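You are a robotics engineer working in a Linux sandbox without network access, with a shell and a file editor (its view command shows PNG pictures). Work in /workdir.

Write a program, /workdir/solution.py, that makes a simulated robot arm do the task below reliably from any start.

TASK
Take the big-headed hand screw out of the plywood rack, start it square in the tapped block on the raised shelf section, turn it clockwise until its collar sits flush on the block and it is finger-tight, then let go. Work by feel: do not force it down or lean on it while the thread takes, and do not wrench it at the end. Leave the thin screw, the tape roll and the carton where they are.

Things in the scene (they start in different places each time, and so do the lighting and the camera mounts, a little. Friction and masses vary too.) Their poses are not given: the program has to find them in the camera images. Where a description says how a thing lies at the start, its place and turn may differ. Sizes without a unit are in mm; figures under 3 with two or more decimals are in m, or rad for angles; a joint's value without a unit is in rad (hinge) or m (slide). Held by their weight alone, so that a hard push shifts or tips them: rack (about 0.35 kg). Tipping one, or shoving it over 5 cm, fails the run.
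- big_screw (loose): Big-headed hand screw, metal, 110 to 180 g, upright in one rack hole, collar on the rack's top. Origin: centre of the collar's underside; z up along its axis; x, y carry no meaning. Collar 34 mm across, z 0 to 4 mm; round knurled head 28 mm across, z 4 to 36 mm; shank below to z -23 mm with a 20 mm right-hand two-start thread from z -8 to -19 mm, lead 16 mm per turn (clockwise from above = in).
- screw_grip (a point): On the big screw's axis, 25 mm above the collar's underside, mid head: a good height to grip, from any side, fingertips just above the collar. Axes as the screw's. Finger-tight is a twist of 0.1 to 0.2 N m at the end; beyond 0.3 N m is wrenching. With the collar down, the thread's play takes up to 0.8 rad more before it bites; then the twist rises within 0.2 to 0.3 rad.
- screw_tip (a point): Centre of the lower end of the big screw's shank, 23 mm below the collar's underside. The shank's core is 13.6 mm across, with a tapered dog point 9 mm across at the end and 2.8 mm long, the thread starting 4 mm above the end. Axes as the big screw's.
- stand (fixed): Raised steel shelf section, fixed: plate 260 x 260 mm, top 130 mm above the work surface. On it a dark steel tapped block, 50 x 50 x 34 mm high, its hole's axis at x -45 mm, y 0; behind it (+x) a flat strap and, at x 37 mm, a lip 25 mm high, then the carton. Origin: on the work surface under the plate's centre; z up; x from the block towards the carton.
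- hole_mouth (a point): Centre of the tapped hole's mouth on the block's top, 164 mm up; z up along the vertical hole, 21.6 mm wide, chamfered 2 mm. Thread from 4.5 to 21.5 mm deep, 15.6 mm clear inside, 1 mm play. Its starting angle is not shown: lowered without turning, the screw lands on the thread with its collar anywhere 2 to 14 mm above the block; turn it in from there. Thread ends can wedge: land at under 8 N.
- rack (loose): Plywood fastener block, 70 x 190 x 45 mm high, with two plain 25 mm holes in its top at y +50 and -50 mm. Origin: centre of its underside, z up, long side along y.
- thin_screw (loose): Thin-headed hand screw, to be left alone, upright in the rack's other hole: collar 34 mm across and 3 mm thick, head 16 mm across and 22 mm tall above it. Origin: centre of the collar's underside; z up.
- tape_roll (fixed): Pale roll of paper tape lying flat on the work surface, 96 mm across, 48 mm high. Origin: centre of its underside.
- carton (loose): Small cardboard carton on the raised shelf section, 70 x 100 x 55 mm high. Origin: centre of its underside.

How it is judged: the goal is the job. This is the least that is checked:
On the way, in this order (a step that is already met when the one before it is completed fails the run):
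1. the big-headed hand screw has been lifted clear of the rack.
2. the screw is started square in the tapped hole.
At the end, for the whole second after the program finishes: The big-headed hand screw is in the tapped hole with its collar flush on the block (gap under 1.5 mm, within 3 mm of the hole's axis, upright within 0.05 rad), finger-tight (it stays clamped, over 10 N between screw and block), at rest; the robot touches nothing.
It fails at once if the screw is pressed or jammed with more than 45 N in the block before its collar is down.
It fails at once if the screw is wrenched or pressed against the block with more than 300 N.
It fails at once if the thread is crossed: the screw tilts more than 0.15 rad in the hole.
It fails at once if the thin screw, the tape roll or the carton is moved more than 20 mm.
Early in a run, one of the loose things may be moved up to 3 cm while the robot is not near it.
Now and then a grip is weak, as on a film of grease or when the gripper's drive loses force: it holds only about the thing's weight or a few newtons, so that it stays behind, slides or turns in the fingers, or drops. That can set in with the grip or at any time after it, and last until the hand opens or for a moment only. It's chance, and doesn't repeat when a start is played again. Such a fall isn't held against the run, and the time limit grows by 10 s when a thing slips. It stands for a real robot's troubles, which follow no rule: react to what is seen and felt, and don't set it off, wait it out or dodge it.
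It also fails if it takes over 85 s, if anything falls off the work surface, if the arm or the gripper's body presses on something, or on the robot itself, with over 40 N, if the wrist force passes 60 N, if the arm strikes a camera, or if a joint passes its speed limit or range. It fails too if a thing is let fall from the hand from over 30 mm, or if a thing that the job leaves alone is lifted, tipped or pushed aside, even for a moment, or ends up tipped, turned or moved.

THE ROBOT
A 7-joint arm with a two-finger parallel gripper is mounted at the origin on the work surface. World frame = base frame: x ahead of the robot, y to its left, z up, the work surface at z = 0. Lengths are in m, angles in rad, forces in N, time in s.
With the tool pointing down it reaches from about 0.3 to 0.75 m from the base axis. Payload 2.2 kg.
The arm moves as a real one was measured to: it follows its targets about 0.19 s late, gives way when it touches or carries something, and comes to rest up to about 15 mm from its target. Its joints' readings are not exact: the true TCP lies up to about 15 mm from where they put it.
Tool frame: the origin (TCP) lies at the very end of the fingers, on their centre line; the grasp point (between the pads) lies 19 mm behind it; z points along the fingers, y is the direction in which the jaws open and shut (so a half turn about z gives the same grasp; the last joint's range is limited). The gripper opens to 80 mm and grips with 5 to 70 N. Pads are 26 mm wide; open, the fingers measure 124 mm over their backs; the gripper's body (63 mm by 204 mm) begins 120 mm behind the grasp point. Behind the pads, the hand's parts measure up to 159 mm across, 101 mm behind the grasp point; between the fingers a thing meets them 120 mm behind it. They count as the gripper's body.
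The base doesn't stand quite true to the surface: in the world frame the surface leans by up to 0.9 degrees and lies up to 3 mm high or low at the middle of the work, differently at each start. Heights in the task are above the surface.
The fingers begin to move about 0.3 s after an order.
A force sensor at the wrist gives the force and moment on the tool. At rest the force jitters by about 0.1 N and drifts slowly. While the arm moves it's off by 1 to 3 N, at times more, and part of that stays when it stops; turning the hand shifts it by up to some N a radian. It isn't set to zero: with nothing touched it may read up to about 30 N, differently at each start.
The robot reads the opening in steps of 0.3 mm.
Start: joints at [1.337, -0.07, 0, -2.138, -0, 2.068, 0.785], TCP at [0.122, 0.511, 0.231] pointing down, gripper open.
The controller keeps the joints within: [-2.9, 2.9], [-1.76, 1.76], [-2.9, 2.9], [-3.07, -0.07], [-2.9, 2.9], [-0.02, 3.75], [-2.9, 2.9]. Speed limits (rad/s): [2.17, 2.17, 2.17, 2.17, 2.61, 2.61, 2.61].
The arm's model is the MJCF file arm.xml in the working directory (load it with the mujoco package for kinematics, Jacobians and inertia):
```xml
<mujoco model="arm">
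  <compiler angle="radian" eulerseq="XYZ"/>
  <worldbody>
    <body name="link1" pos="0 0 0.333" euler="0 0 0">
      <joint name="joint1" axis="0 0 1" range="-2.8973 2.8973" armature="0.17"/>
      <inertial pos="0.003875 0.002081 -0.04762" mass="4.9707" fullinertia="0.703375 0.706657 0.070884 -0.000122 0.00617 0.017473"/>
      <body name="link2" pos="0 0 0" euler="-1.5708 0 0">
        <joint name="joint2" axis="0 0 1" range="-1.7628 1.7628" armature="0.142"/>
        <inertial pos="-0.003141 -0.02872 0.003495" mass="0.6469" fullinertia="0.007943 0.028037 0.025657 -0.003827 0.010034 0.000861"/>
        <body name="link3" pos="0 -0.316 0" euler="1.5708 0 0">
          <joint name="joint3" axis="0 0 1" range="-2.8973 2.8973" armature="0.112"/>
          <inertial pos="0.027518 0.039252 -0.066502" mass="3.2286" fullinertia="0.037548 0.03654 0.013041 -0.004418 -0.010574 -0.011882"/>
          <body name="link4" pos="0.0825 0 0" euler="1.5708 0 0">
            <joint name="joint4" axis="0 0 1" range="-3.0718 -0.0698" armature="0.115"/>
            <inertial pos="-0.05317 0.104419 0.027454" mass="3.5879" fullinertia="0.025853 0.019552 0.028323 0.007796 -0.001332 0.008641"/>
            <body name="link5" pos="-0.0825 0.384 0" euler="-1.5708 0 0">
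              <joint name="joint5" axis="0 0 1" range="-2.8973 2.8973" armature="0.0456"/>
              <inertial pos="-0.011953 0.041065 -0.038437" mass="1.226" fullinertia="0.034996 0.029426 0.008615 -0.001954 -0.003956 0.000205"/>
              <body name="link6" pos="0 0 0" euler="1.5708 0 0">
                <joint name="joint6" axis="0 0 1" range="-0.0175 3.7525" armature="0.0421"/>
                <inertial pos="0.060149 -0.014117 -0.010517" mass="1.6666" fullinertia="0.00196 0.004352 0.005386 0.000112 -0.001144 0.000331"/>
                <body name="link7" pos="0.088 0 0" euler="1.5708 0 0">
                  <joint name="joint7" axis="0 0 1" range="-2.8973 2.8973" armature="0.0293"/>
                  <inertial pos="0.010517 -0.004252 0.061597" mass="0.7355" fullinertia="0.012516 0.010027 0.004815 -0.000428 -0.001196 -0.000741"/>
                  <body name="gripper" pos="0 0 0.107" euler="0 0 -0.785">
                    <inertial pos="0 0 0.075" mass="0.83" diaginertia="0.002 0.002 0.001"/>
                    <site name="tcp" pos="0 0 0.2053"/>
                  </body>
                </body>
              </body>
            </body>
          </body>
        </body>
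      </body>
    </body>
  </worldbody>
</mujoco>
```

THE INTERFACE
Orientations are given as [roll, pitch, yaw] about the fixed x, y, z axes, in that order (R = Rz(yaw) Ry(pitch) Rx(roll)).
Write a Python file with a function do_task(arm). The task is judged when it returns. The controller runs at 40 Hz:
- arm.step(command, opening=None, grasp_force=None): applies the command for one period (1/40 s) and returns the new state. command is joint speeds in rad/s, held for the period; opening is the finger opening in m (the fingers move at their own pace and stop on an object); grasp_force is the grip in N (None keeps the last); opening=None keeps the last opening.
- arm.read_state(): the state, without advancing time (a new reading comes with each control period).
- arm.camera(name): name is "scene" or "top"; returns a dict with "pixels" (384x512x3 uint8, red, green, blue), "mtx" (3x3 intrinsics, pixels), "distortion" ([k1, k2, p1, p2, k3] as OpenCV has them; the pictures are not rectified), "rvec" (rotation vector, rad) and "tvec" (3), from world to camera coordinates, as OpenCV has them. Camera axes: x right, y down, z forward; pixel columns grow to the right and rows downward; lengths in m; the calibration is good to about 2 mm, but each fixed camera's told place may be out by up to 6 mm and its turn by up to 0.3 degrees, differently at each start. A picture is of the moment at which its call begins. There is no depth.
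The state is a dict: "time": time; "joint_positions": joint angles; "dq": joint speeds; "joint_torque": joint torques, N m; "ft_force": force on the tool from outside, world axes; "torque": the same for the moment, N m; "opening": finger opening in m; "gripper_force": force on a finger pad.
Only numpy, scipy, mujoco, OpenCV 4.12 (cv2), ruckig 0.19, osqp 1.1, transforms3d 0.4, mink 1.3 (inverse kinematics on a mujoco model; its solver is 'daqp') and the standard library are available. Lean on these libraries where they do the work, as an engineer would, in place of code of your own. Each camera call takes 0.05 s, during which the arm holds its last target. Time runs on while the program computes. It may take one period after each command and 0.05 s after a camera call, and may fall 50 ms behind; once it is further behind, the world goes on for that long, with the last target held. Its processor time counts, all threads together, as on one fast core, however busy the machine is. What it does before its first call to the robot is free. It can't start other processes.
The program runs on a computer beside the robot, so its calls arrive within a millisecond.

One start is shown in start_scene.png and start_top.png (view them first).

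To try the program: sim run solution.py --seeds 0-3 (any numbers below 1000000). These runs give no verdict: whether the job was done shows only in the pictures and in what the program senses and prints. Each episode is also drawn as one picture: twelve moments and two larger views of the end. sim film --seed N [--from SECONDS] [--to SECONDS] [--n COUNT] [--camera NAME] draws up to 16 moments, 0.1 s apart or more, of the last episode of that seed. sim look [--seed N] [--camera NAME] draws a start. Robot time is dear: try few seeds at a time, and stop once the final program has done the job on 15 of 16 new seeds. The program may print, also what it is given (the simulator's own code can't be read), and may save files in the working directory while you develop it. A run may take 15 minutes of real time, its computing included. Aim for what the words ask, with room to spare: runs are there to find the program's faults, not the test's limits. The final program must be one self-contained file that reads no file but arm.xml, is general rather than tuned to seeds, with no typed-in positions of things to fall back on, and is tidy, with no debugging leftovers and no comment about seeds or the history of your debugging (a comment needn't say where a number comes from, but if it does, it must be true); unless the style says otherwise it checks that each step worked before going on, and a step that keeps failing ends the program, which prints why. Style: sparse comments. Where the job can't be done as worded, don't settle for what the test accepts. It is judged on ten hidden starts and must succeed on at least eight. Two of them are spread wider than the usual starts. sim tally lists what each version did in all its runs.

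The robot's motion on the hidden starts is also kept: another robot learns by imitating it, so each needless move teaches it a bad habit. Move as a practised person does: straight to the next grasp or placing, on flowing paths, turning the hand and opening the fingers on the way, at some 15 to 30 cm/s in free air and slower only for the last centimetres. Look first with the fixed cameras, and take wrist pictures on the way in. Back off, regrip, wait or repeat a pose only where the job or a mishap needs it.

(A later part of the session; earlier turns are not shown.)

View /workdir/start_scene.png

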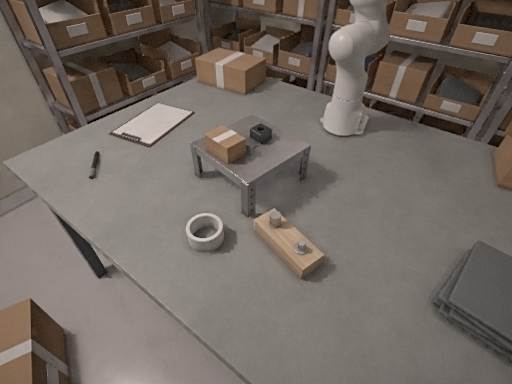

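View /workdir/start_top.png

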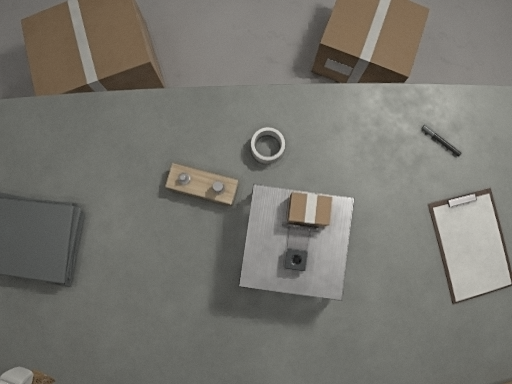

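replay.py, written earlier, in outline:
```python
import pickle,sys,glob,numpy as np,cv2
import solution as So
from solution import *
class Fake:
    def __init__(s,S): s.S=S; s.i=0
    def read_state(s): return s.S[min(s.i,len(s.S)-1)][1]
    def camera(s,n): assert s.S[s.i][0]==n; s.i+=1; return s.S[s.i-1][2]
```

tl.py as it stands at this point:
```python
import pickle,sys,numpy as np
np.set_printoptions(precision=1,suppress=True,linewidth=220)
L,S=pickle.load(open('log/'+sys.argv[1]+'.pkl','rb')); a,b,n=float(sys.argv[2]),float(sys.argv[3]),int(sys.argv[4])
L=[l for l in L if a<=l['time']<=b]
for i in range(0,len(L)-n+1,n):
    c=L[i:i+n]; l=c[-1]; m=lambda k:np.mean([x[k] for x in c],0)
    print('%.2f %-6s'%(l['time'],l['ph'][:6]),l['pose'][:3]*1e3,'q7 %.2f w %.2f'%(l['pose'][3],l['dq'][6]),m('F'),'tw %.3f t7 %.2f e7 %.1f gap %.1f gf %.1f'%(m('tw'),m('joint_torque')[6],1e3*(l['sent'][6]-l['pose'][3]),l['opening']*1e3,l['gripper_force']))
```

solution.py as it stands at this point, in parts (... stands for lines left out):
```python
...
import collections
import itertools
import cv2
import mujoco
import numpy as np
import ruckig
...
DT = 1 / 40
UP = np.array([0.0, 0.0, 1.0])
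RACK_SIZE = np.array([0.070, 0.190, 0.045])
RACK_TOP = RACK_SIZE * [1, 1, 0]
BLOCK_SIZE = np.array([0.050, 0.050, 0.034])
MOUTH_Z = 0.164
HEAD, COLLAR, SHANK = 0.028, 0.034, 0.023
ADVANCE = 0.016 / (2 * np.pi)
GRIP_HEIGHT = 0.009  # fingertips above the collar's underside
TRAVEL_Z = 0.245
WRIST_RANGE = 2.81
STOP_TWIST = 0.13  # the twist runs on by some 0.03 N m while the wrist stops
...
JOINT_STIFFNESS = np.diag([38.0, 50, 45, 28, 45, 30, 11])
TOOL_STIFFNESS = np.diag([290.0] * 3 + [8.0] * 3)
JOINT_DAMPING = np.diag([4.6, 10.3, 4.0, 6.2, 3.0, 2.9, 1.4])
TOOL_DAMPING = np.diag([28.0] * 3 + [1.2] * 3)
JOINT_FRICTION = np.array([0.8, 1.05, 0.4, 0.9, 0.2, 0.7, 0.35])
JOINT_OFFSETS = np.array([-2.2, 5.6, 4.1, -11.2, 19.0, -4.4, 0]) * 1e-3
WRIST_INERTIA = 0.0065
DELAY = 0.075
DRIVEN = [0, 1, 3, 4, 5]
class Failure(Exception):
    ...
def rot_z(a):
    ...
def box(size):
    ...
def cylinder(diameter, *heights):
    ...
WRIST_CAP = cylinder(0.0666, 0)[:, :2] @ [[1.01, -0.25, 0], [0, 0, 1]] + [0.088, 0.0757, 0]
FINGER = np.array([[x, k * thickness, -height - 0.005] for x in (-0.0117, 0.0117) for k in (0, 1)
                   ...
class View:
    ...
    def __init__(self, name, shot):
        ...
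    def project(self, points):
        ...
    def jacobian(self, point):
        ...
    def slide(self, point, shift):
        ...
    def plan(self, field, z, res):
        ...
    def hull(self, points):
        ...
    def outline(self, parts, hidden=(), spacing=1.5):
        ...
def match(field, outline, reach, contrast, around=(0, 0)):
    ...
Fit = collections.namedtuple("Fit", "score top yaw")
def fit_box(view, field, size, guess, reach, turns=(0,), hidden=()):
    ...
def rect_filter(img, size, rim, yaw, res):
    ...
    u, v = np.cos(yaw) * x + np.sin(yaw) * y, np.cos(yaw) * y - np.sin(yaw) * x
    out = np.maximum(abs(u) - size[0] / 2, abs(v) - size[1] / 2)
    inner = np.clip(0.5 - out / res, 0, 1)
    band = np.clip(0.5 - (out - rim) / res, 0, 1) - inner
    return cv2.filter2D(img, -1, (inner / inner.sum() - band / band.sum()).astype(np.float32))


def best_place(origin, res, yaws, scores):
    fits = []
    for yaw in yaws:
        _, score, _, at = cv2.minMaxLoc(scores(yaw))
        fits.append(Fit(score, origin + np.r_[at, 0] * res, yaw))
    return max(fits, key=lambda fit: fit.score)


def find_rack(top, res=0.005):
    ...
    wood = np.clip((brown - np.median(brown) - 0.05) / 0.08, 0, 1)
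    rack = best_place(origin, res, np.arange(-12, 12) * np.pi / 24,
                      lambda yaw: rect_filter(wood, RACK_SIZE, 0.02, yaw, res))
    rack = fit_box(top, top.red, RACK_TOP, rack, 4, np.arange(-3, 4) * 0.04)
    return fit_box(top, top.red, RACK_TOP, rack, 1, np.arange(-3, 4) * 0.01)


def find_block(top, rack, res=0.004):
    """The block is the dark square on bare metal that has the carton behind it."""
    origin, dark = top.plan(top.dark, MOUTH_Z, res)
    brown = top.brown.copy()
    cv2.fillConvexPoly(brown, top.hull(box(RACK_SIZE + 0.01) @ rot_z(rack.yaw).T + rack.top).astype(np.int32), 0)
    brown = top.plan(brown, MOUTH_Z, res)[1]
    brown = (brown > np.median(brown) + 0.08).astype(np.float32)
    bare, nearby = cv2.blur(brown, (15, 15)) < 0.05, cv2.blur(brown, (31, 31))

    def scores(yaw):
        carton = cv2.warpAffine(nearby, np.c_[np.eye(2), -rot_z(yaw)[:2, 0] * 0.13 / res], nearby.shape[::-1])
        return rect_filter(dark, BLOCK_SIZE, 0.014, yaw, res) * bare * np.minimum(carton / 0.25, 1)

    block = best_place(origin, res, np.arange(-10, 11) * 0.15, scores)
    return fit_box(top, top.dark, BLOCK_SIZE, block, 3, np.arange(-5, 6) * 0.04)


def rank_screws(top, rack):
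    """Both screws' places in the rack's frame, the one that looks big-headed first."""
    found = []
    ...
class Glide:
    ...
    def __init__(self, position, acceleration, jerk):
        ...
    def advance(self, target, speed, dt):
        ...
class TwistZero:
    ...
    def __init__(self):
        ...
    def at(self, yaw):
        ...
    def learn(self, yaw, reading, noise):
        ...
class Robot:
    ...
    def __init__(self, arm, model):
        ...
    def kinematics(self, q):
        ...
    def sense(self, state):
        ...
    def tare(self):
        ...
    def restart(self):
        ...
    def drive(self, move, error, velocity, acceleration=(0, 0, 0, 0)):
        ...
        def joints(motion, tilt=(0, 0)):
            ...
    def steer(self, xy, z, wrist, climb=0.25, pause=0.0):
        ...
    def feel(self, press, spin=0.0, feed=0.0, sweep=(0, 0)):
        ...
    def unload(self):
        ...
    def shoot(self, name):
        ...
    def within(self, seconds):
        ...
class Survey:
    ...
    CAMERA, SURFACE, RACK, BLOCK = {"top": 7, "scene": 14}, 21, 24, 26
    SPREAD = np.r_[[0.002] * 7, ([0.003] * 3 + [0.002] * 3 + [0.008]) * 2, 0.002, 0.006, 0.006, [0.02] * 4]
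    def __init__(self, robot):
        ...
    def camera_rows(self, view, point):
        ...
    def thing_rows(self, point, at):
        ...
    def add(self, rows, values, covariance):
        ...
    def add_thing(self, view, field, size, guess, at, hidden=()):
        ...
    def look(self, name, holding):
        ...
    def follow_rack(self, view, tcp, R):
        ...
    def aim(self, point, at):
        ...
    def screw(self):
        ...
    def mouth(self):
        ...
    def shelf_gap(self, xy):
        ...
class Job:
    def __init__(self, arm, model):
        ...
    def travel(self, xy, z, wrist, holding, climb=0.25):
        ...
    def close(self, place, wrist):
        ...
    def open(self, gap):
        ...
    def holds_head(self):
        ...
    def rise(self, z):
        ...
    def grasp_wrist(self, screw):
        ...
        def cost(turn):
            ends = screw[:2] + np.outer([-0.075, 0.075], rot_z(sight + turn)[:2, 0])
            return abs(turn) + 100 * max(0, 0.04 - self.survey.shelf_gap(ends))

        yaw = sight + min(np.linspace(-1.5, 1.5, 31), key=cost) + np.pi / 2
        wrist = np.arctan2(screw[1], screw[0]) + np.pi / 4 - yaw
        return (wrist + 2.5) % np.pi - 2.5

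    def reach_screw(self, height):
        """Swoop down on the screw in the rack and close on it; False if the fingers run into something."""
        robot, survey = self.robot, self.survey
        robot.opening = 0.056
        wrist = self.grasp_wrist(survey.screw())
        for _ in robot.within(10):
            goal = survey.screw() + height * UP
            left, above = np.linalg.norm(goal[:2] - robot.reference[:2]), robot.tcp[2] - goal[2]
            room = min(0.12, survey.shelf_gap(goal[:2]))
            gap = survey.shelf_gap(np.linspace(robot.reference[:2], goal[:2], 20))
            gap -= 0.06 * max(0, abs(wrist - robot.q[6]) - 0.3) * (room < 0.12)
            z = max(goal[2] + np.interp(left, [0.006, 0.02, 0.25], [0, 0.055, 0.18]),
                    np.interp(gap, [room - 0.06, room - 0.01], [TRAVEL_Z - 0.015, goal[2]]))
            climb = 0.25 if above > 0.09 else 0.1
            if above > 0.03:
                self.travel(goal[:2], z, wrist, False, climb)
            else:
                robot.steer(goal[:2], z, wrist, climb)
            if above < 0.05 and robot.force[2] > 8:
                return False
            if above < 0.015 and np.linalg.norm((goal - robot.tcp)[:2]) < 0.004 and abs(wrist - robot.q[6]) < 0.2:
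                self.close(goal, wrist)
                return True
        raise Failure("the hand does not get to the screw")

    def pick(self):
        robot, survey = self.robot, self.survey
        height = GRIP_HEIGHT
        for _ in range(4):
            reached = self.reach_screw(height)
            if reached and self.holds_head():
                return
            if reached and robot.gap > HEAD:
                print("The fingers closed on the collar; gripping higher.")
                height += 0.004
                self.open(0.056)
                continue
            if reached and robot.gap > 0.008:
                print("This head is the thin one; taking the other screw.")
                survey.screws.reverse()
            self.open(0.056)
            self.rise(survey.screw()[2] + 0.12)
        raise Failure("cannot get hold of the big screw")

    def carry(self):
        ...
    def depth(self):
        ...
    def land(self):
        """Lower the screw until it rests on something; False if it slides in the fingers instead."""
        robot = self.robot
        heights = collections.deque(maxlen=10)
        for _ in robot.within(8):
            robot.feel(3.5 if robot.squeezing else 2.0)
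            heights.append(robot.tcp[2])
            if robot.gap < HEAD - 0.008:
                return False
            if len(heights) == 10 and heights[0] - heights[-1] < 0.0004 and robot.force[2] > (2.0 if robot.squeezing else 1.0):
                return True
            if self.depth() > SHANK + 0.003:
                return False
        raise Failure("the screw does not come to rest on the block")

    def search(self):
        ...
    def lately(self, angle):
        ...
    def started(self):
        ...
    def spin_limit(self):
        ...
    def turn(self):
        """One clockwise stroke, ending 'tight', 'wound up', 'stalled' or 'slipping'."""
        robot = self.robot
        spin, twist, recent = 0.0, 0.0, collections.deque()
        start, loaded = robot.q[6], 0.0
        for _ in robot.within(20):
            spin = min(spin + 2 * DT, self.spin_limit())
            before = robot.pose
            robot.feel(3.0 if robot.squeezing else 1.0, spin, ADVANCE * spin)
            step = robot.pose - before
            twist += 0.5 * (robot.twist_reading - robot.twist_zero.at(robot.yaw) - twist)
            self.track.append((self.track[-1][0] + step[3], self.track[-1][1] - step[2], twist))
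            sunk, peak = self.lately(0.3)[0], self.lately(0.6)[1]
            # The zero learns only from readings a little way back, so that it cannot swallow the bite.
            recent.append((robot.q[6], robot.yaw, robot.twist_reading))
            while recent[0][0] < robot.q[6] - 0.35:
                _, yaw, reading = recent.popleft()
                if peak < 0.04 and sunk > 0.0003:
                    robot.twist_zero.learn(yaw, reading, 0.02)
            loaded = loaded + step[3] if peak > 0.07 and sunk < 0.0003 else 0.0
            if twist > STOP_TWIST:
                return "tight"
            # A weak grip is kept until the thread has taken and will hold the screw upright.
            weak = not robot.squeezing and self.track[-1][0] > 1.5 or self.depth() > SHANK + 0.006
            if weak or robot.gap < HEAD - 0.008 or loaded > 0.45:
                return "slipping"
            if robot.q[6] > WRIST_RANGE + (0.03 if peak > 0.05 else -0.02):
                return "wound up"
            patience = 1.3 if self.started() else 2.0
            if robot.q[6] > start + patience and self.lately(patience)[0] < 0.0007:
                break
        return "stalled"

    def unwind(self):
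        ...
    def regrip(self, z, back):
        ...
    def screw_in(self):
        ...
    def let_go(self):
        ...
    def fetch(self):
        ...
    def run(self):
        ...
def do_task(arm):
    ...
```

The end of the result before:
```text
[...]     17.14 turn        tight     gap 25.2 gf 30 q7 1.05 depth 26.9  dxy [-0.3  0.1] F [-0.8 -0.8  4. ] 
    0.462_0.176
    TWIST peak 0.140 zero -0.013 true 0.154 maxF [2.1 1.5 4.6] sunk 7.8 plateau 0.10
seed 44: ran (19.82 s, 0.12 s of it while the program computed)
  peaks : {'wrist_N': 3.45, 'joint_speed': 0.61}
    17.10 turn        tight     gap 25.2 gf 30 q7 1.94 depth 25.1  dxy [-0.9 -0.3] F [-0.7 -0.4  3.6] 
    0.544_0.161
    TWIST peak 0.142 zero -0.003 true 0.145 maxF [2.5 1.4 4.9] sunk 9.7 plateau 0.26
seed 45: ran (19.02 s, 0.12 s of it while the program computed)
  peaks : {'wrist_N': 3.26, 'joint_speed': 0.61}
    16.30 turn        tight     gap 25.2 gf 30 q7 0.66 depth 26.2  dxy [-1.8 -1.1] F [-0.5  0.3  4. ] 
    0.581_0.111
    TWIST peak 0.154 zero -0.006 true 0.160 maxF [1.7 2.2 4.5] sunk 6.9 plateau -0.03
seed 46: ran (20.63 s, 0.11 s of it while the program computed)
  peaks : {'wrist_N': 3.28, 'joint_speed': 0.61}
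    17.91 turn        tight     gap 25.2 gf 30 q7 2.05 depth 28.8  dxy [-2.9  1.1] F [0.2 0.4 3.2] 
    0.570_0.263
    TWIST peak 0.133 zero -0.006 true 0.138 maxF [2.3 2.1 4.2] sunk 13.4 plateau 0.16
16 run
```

```bash
cd /workdir; cat > mg.py <<'E'
from replay import *
_b=So.best_place; out=[]
def bp(origin,res,yaws,scores):
    f=_b(origin,res,yaws,scores); m=np.max([scores(y) for y in yaws],0); at=((f.top-origin)/res)[:2].round().astype(int)
    cv2.circle(m,tuple(map(int,at)),int(.08/res),0,-1); out.append((f.score,m.max())); return f
So.best_place=bp; R=[]
for f in sorted(glob.glob('log/*')):
    L,S=pickle.load(open(f,'rb')); top=View('top',S[0][2]); out.clear(); r=find_rack(top); b=find_block(top,r); d=[]
    for side in (1,-1):
        h=r.top+side*.05*rot_z(r.yaw)[:,1]; d.append(match(top.blue,top.outline([cylinder(HEAD,.036)+h],spacing=.7),1,.4)[0]-match(top.blue,top.outline([cylinder(.016,.025)+h],spacing=.7),1,.4)[0])
    R.append([out[0][1]/out[0][0],out[1][1]/out[1][0],r.score,b.score,abs(d[0]-d[1]),b.yaw,r.yaw])
np.set_printoptions(precision=2); R=np.array(R); print(np.sort(R,0)[:5]); print(np.sort(R,0)[-5:])
E
python mg.py; python tl.py 0.434_-0.128 6.6 11 3
```

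```text
[[ 0.46  0.22  0.48  0.47  0.25 -0.34 -0.76]
 [ 0.47  0.22  0.55  0.49  0.26 -0.33 -0.67]
 [ 0.48  0.24  0.61  0.55  0.26 -0.31 -0.56]
 [ 0.49  0.25  0.61  0.56  0.28 -0.3  -0.52]
 [ 0.52  0.25  0.63  0.57  0.31 -0.3  -0.5 ]]
[[0.69 0.51 0.81 0.81 0.89 0.26 0.37]
 [0.71 0.51 0.82 0.83 0.92 0.3  0.4 ]
 [0.71 0.51 0.83 0.83 0.92 0.34 0.51]
 [0.84 0.62 0.85 0.87 0.93 0.34 0.58]
 [0.87 0.63 0.88 0.9  1.04 0.4  0.8 ]]
6.68 carry  [ 432.5 -127.8  202. ] q7 -2.81 w -0.00 [ 0.2  0.5 -0.2] tw -0.000 t7 -0.36 e7 -4.3 gap 25.2 gf 30.0
6.76 land   [ 433.  -127.4  199.2] q7 -2.81 w -0.00 [ 0.5  0.4 -0.8] tw 0.002 t7 -0.30 e7 -3.4 gap 25.2 gf 30.0
6.83 land   [ 433.2 -127.3  198. ] q7 -2.81 w 0.00 [ 0.4  0.  -0.5] tw -0.001 t7 -0.32 e7 -4.3 gap 25.2 gf 30.0
6.91 land   [ 433.3 -127.4  197.2] q7 -2.81 w 0.00 [ 0.3  0.2 -0.4] tw 0.004 t7 -0.28 e7 -5.4 gap 25.2 gf 30.0
6.98 land   [ 433.4 -127.4  196.5] q7 -2.81 w -0.00 [ 0.5  0.1 -0.4] tw 0.001 t7 -0.29 e7 -6.5 gap 25.2 gf 30.0
7.06 land   [ 433.3 -127.4  195.8] q7 -2.81 w 0.00 [ 0.5 -0.1 -0.3] tw 0.007 t7 -0.29 e7 -7.6 gap 25.2 gf 30.0
7.13 land   [ 433.2 -127.4  195.1] q7 -2.81 w 0.00 [ 0.5 -0.1 -0.2] tw 0.007 t7 -0.24 e7 -7.6 gap 25.2 gf 30.0
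7.21 land   [ 433.1 -127.4  194.3] q7 -2.81 w 0.00 [ 0.5  0.  -0.1] tw 0.004 t7 -0.25 e7 -7.7 gap 25.2 gf 30.0
7.28 land   [ 433.  -127.6  193.5] q7 -2.81 w -0.00 [ 0.7  0.1 -0.1] tw 0.002 t7 -0.27 e7 -7.6 gap 25.2 gf 30.0
7.36 land   [ 433.1 -127.7  192.6] q7 -2.81 w 0.00 [ 0.5 -0.  -0.2] tw -0.004 t7 -0.23 e7 -7.5 gap 25.2 gf 30.0
7.43 land   [ 433.2 -127.7  191.7] q7 -2.81 w -0.00 [ 0.2  0.  -0.2] tw 0.002 t7 -0.28 e7 -7.3 gap 25.2 gf 30.0
7.51 land   [ 433.4 -127.7  190.8] q7 -2.81 w 0.00 [ 0.3  0.1 -0.5] tw 0.008 t7 -0.29 e7 -7.2 gap 25.2 gf 30.0
7.58 land   [ 433.5 -127.8  189.9] q7 -2.81 w 0.00 [ 0.4  0.1 -0.3] tw -0.003 t7 -0.33 e7 -7.0 gap 25.2 gf 30.0
7.66 land   [ 433.9 -127.9  189.3] q7 -2.81 w -0.00 [ 0.7 -0.   0.2] tw 0.001 t7 -0.30 e7 -6.8 gap 25.2 gf 30.0
7.73 land   [ 434.2 -128.1  188.8] q7 -2.81 w 0.00 [0.9 0.1 0.5] tw 0.002 t7 -0.29 e7 -6.4 gap 25.2 gf 30.0
7.81 land   [ 434.4 -128.1  188.3] q7 -2.81 w -0.00 [1.  0.5 0.7] tw 0.000 t7 -0.31 e7 -4.6 gap 25.2 gf 30.0
7.88 land   [ 434.5 -128.2  188. ] q7 -2.81 w -0.00 [1.1 0.6 0.6] tw 0.002 t7 -0.31 e7 -3.4 gap 25.2 gf 30.0
7.96 land   [ 434.7 -128.   187.5] q7 -2.81 w 0.00 [1.1 0.5 0.5] tw 0.002 t7 -0.36 e7 -3.4 gap 25.2 gf 30.0
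8.03 land   [ 434.9 -127.7  186.8] q7 -2.81 w 0.00 [0.9 0.3 0.2] tw 0.001 t7 -0.38 e7 -3.4 gap 25.2 gf 30.0
8.11 land   [ 434.9 -127.4  185.7] q7 -2.81 w 0.00 [0.9 0.2 0.1] tw 0.001 t7 -0.28 e7 -3.4 gap 25.2 gf 30.0
8.18 land   [ 434.9 -127.4  184.4] q7 -2.81 w 0.00 [ 0.9  0.2 -0.1] tw 0.002 t7 -0.29 e7 -3.8 gap 25.2 gf 30.0
8.26 land   [ 434.9 -127.4  183.2] q7 -2.81 w -0.00 [ 0.9  0.2 -0.2] tw 0.003 t7 -0.37 e7 -3.5 gap 25.2 gf 30.0
8.33 land   [ 435.  -127.4  182. ] q7 -2.81 w 0.00 [ 0.8  0.3 -0.2] tw 0.001 t7 -0.34 e7 -3.4 gap 25.2 gf 30.0
8.41 land   [ 435.2 -127.5  181.2] q7 -2.81 w -0.00 [0.8 0.4 1. ] tw -0.000 t7 -0.35 e7 -3.4 gap 25.2 gf 30.0
8.48 land   [ 435.2 -127.4  181.3] q7 -2.81 w -0.00 [0.3 0.5 2.3] tw -0.005 t7 -0.35 e7 -3.4 gap 25.2 gf 30.0
8.56 land   [ 435.3 -127.4  181.3] q7 -2.81 w 0.00 [0.1 0.5 2.5] tw -0.002 t7 -0.30 e7 -3.5 gap 25.2 gf 30.0
8.63 turn   [ 435.3 -127.4  181.3] q7 -2.81 w 0.00 [0.1 0.5 2.6] tw 0.002 t7 -0.36 e7 27.7 gap 25.2 gf 30.0
8.71 turn   [ 435.3 -127.4  181.3] q7 -2.81 w 0.00 [0.1 0.5 2.5] tw -0.009 t7 -0.01 e7 73.9 gap 25.2 gf 30.0
8.78 turn   [ 435.3 -127.5  181.3] q7 -2.80 w 0.26 [0.1 0.3 2.5] tw 0.001 t7 0.52 e7 110.4 gap 25.2 gf 30.0
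8.86 turn   [ 435.4 -127.5  181.2] q7 -2.77 w 0.43 [0.1 0.2 1.9] tw -0.000 t7 0.43 e7 142.1 gap 25.2 gf 30.0
8.93 turn   [ 435.6 -127.5  181.1] q7 -2.74 w 0.59 [0.4 0.3 1.6] tw 0.004 t7 0.45 e7 172.8 gap 25.2 gf 30.0
9.01 turn   [ 435.8 -127.5  180.9] q7 -2.69 w 0.75 [0.9 0.1 1.8] tw 0.000 t7 0.47 e7 203.4 gap 25.2 gf 30.0
9.08 turn   [ 435.9 -127.6  180.6] q7 -2.62 w 0.90 [ 1.  -0.6  1.7] tw 0.006 t7 0.42 e7 233.2 gap 25.2 gf 30.0
9.16 turn   [ 436.1 -127.7  180.4] q7 -2.55 w 1.05 [ 0.7 -0.6  2.4] tw 0.009 t7 0.42 e7 254.5 gap 25.2 gf 30.0
9.23 turn   [ 436.3 -127.7  180.2] q7 -2.47 w 1.16 [0.4 0.3 2.5] tw 0.008 t7 0.40 e7 253.3 gap 25.2 gf 30.0
9.31 turn   [ 436.2 -127.7  180. ] q7 -2.38 w 1.13 [0.2 0.4 1.8] tw 0.009 t7 0.27 e7 250.1 gap 25.2 gf 30.0
9.38 turn   [ 436.2 -127.7  179.8] q7 -2.30 w 1.11 [0.4 0.3 1.3] tw 0.014 t7 0.37 e7 248.5 gap 25.2 gf 30.0
9.46 turn   [ 436.2 -127.6  179.5] q7 -2.21 w 1.11 [ 1.  -0.3  2.1] tw 0.007 t7 0.39 e7 247.7 gap 25.2 gf 30.0
9.53 turn   [ 436.3 -127.7  179.4] q7 -2.13 w 1.10 [0.7 0.3 2.3] tw 0.006 t7 0.39 e7 247.4 gap 25.2 gf 30.0
9.61 turn   [ 436.3 -127.7  179.2] q7 -2.05 w 1.10 [0.3 0.6 2.7] tw 0.008 t7 0.32 e7 247.3 gap 25.2 gf 30.0
9.68 turn   [ 436.3 -127.7  179. ] q7 -1.97 w 1.10 [0.5 1.4 2.9] tw 0.007 t7 0.32 e7 247.3 gap 25.2 gf 30.0
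9.76 turn   [ 436.2 -127.7  178.8] q7 -1.88 w 1.09 [-0.2  1.2  2.4] tw 0.009 t7 0.42 e7 247.6 gap 25.2 gf 30.0
9.83 turn   [ 436.2 -127.7  178.7] q7 -1.80 w 1.09 [-1.2  0.7  2.8] tw 0.009 t7 0.40 e7 248.4 gap 25.2 gf 30.0
9.91 turn   [ 436.  -127.7  178.4] q7 -1.72 w 1.10 [-1.9  0.1  3.4] tw 0.003 t7 0.44 e7 248.4 gap 25.2 gf 30.0
9.98 turn   [ 435.7 -127.7  178.2] q7 -1.64 w 1.10 [-1.8 -0.2  3.8] tw 0.009 t7 0.41 e7 247.1 gap 25.2 gf 30.0
10.06 turn   [ 435.5 -127.7  177.9] q7 -1.55 w 1.11 [-1.5 -1.   3.3] tw 0.012 t7 0.35 e7 244.3 gap 25.2 gf 30.0
10.13 turn   [ 435.3 -127.9  177.8] q7 -1.47 w 1.11 [-1.  -0.9  3.1] tw 0.002 t7 0.37 e7 243.6 gap 25.2 gf 30.0
10.21 turn   [ 435.2 -128.3  177.5] q7 -1.39 w 1.11 [-0.6  0.4  2. ] tw -0.007 t7 0.36 e7 243.5 gap 25.2 gf 30.0
10.28 turn   [ 435.2 -128.3  177.3] q7 -1.31 w 1.10 [0.2 1.2 1.5] tw 0.001 t7 0.32 e7 246.0 gap 25.2 gf 30.0
10.36 turn   [ 435.1 -128.3  177. ] q7 -1.22 w 1.09 [0.1 1.4 1.6] tw -0.005 t7 0.33 e7 246.9 gap 25.2 gf 30.0
10.43 turn   [ 434.9 -128.2  176.8] q7 -1.14 w 1.09 [-0.6  1.1  2. ] tw -0.002 t7 0.34 e7 247.8 gap 25.2 gf 30.0
10.51 turn   [ 434.7 -128.1  176.6] q7 -1.06 w 1.10 [-1.4  0.5  3. ] tw -0.003 t7 0.32 e7 248.4 gap 25.2 gf 30.0
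10.58 turn   [ 434.5 -128.1  176.4] q7 -0.98 w 1.10 [-1.6 -0.1  3.8] tw 0.001 t7 0.34 e7 247.7 gap 25.2 gf 30.0
10.66 turn   [ 434.4 -128.1  176.2] q7 -0.89 w 1.10 [-1.3 -0.7  4.2] tw 0.004 t7 0.41 e7 244.6 gap 25.2 gf 30.0
10.73 turn   [ 434.3 -128.1  176.1] q7 -0.81 w 1.11 [-0.1 -0.3  3.1] tw 0.002 t7 0.37 e7 243.5 gap 25.2 gf 30.0
10.81 turn   [ 434.1 -128.3  175.8] q7 -0.73 w 1.10 [ 0.3 -0.   2.8] tw -0.002 t7 0.37 e7 243.0 gap 25.2 gf 30.0
10.88 turn   [ 434.1 -128.4  175.6] q7 -0.65 w 1.10 [-0.   0.4  3.8] tw 0.001 t7 0.37 e7 243.5 gap 25.2 gf 30.0
10.96 turn   [ 434.  -128.3  175.4] q7 -0.56 w 1.10 [-0.3  0.8  4.3] tw -0.001 t7 0.37 e7 244.7 gap 25.2 gf 30.0
```

```bash
cd /workdir; python - <<'E'
s=open('solution.py').read()
a=s.index("def best_place"); b=s.index("def find_block")
s=s[:a]+'''def best_box(top, field, size, origin, res, yaws, scores):
    """Fit a box to the edges at the two best places of a coarse search, and keep the better."""
    maps = np.array([scores(yaw) for yaw in yaws])
    best, fits = maps.max(0), []
    for _ in range(2):
        _, score, _, at = cv2.minMaxLoc(best)
        guess = Fit(score, origin + np.r_[at, 0] * res, yaws[maps[:, at[1], at[0]].argmax()])
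        fit = fit_box(top, field, size, guess, 4, np.arange(-4, 5) * 0.04)
        fits.append((score + fit.score, fit))
        cv2.circle(best, at, int(0.06 / res), 0, -1)
    return fit_box(top, field, size, max(fits, key=lambda f: f[0])[1], 1, np.arange(-3, 4) * 0.01)


def find_rack(top, res=0.005):
    origin, brown = top.plan(top.brown, RACK_SIZE[2], res)
    wood = np.clip((brown - np.median(brown) - 0.05) / 0.08, 0, 1)
    return best_box(top, top.red, RACK_TOP, origin, res, np.arange(-12, 12) * np.pi / 24,
                    lambda yaw: rect_filter(wood, RACK_SIZE, 0.02, yaw, res))


'''+s[b:]
s=s.replace('''    block = best_place(origin, res, np.arange(-10, 11) * 0.15, scores)
    return fit_box(top, top.dark, BLOCK_SIZE, block, 3, np.arange(-5, 6) * 0.04)''','''    return best_box(top, top.dark, BLOCK_SIZE, origin, res, np.arange(-10, 11) * 0.15, scores)''')
s=s.replace("self.depth() > SHANK + 0.006","self.depth() > SHANK + 0.008").replace("self.depth() > SHANK + 0.003","self.depth() > SHANK + 0.008")
open('solution.py','w').write(s)
E
cat > chk.py <<'E'
from replay import *
import time
e=[]
for f in sorted(glob.glob('log/*')):
    L,S=pickle.load(open(f,'rb')); top=View('top',S[0][2]); r=find_rack(top); b=find_block(top,r); g=[l for l in L if l['ph']=='reach_screw'][-1]
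    e.append([np.linalg.norm(b.top[:2]-L[-1]['pose'][:2]),np.linalg.norm((r.top+rot_z(r.yaw)@rank_screws(top,r)[0]-g['pose'][:3])[:2])])
print(len(e),np.max(e,0)*1e3)
E
python chk.py; mkdir -p keep; cp -r log keep/
inj(){ cat solution.py > inj.py; cat >> inj.py; cat dbg_tail.py >> inj.py; sim run inj.py --seeds $1 | grep -v -e drawn -e printed: -e ' run$'| sed 's/(forces smoothed.*limit)//; s/ dq \[.*//'; }
declare -f inj > inj.sh
inj 50 <<'E'
_m=Survey.mouth
Survey.mouth=lambda s:_m(s)+[.004,.004,0]
E
inj 51 <<'E'
_m=Survey.mouth
Survey.mouth=lambda s:_m(s)+[-.008,.009,0]
E
inj 52 <<'E'
_t=Job.turn; _o=Job.open
def _t2(s):
    if len(s.track)==1: s.robot.grip=5.
    return _t(s)
def _o2(s,g): s.robot.grip=30.; _o(s,g)
Job.turn=_t2; Job.open=_o2
E
inj 53 <<'E'
_m=Survey.screw
Survey.screw=lambda s:_m(s)-[0,0,.009]
E
inj 54 <<'E'
_l=Job.land
def _l2(s):
    r=s.robot
    while s.depth()<2e-3: r.feel(3.5)
    r.restart(); p=r.pose; r.opening=.031
    for _ in r.within(.9): r.steer(p[:2],p[2],p[3])
    r.opening=0
    return False
Job.land=_l2
E
```

```text
47 [10.1  9.4]
seed 50: ran (18.61 s, 0.13 s of it while the program computed)
  peaks : {'wrist_N': 2.83, 'joint_speed': 0.61}
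     4.91 reach_screw True      gap 25.2 gf 30 q7 -1.88 depth 142.7  dxy [-0.2 -0.4] F [ 0.1  0.8 -0.1] 
     7.98 carry       True      gap 25.2 gf 30 q7 -2.81 depth -4.9  dxy [ 0.3 -0.2] F [ 0.1 -0.1 -0.8] 
     9.33 land        True      gap 25.2 gf 30 q7 -2.81 depth 6.0  dxy [-0.1 -0.8] F [-0.7 -1.1  2.7] 
    15.91 turn        tight     gap 25.2 gf 30 q7 1.83 depth 23.7  dxy [-2.7 -4.8] F [ 0.7 -0.3  2.9] 
    The screw is in, finger-tight.
    0.587_0.108
    TWIST peak 0.141 zero -0.003 true 0.144 maxF [2.1 1.5 4.2] sunk 17.7 plateau 0.24
seed 51: ran (36.41 s, 0.13 s of it while the program computed)
  peaks : {'wrist_N': 3.83, 'joint_speed': 0.6}
     3.68 reach_screw True      gap 25.2 gf 30 q7 -0.50 depth 142.6  dxy [ 0.2 -0.3] F [-0.1  0.5  0.1] 
     7.41 carry       True      gap 25.2 gf 30 q7 -2.81 depth -7.7  dxy [-0.1 -0.1] F [ 0.1  0.2 -0.6] 
     7.86 land        True      gap 25.2 gf 30 q7 -2.81 depth -6.2  dxy [ 0.5 -0.6] F [0.  0.8 2.1] 
    10.01 turn        stalled   gap 25.2 gf 30 q7 -0.80 depth -6.1  dxy [ 0.6 -0.5] F [0.1 0.1 4.3] 
    17.43 search      dropped   gap 23.9 gf 30 q7 -0.70 depth -3.2  dxy [ 6.8 -5.3] F [-0.  -0.4  0.4] 
    The screw was not in the hole; feeling for it.
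    18.71 land        True      gap 23.9 gf 30 q7 -0.70 depth 7.4  dxy [10.9 -5.2] F [0.6 0.3 2.3] 
    24.71 turn        wound up  gap 23.9 gf 30 q7 2.79 depth 15.8  dxy [  6.3 -11.8] F [-0.8  0.1  2.8] 
    29.13 regrip      None      gap 23.9 gf 30 q7 -1.61 depth 15.7  dxy [  6.4 -11.4] F [ 0.4  0.4 -0.9] 
    33.63 turn        tight     gap 23.9 gf 30 q7 -0.36 depth 17.3  dxy [ 6.  -9.4] F [-0.   0.8  2.8] 
    The screw is in, finger-tight.
    0.522_-0.238
    TWIST peak 0.138 zero -0.001 true 0.139 maxF [1.9 1.9 4.6] sunk 10.0 plateau 0.33
    WEAK 13.0833 13.2833 9
seed 52: ran (78.04 s, 0.22 s of it while the program computed)
  peaks : {'wrist_N': 4.6, 'joint_speed': 0.6}
     4.31 reach_screw True      gap 25.2 gf 30 q7 -1.08 depth 144.2  dxy [-0.3  0.7] F [-0.6  0.4 -0.4] 
     7.18 carry       True      gap 25.2 gf 30 q7 -2.81 depth -6.5  dxy [-0.6 -0. ] F [ 0.4 -0.1 -0.4] 
     9.58 land        True      gap 25.2 gf 30 q7 -2.81 depth 19.4  dxy [ 0.  -0.2] F [-0.9  0.5  3. ] 
    29.58 turn        stalled   gap 26.8 gf 5 q7 2.37 depth 29.4  dxy [ 0.4 -2.4] F [-0.3  0.2  3.2] 
    The screw slips in the fingers; gripping again.
    31.68 regrip      None      gap 25.2 gf 30 q7 1.22 depth 22.6  dxy [ 1.4 -1.2] F [ 0.3 -0.7  0.4] 
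    31.98 turn        tight     gap 25.2 gf 30 q7 1.24 depth 22.6  dxy [ 1.3 -1.3] F [0.4 0.9 1.6] 
    The thread binds before the collar is down; easing back.
    33.08 unwind      None      gap 25.2 gf 30 q7 0.57 depth 22.6  dxy [ 1.3 -0.8] F [-0.7  0.3  1. ] 
    50.28 turn        wound up  gap 26.8 gf 5 q7 2.84 depth 29.5  dxy [ 0.4 -1. ] F [-0.   0.1  2.4] 
    52.71 regrip      None      gap 25.2 gf 30 q7 1.25 depth 22.9  dxy [ 0.8 -0.7] F [ 1.3 -0.3 -2.6] 
    53.11 turn        tight     gap 25.2 gf 30 q7 1.27 depth 23.1  dxy [ 0.8 -0.8] F [ 1.1 -0.3  1.7] 
    The thread binds before the collar is down; easing back.
    54.23 unwind      None      gap 25.2 gf 30 q7 0.60 depth 23.0  dxy [ 0.8 -0.5] F [0.3 0.4 1. ] 
    72.01 turn        tight     gap 26.8 gf 6 q7 2.80 depth 30.4  dxy [ 0.9 -0.8] F [-0.6 -0.1  3.4] 
    The thread binds before the collar is down; easing back.
    73.11 unwind      None      gap 26.8 gf 6 q7 2.13 depth 30.3  dxy [1.3 0.1] F [0.2 0.3 1.2] 
    75.33 turn        tight     gap 26.8 gf 6 q7 2.83 depth 30.5  dxy [ 1.1 -0.5] F [-0.  -0.2  3.2] 
    The screw is in, finger-tight.
    0.434_-0.136
    TWIST peak 0.133 zero 0.007 true 0.126 maxF [1.7 2.2 4.1] sunk 24.7 plateau 0.12
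    WEAK 9.6083 75.3333 2288
seed 53: ran (20.4 s, 0.12 s of it while the program computed)
  peaks : {'wrist_N': 3.54, 'joint_speed': 0.61}
     3.17 reach_screw True      gap 28.6 gf 30 q7 -0.03 depth 151.1  dxy [-0.5  0.4] F [-1.   0.   0.8] moved [ 0.001 -0.002  0.   ]
     6.70 carry       True      gap 28.6 gf 30 q7 -2.81 depth -6.3  dxy [ 0.3 -1.2] F [-0.   0.3 -0.9] moved [ 0.001 -0.002  0.   ]
     9.53 land        True      gap 28.6 gf 30 q7 -2.81 depth 24.1  dxy [ 0.4 -0.5] F [-0.6  0.2  2.7] moved [ 0.001 -0.002  0.   ]
    12.35 turn        slipping  gap 28.6 gf 30 q7 -0.06 depth 31.1  dxy [-0.5 -1. ] F [-0.5  0.1  2.6] moved [ 0.001 -0.002  0.   ]
    The screw slips in the fingers; gripping again.
    13.62 regrip      None      gap 25.2 gf 30 q7 0.07 depth 22.9  dxy [ 0.5 -0.5] F [0.2 0.3 0.1] moved [ 0.001 -0.002  0.   ]
    17.65 turn        tight     gap 25.2 gf 30 q7 1.09 depth 23.5  dxy [ 1.2 -2. ] F [0.1 0.  2.9] moved [ 0.001 -0.002  0.   ]
    The screw is in, finger-tight.
    0.549_-0.090
    TWIST peak 0.150 zero 0.002 true 0.148 maxF [1.6 1.4 3.8] sunk 7.6 plateau 0.25
seed 54: ran (12.51 s, 0.13 s of it while the program computed)
  peaks : {'wrist_N': 2.92, 'joint_speed': 0.61}
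     4.36 reach_screw True      gap 25.2 gf 30 q7 -0.89 depth 144.5  dxy [0.2 1.1] F [-0.  -0.2  0.5] 
     8.16 carry       True      gap 25.2 gf 30 q7 -2.81 depth -7.1  dxy [-0.4 -1. ] F [ 0.3 -0.5 -0. ] 
     9.71 land        False     gap 30.9 gf 0 q7 -2.81 depth 1.0  dxy [ 0.9 -1. ] F [ 0.  -0.2  1.1] 
    The screw slips in the fingers; gripping again.
    Stopped: the screw is not in the hole where it was left
    0.377_-0.317
    WEAK 9.1333 9.7083 24
```

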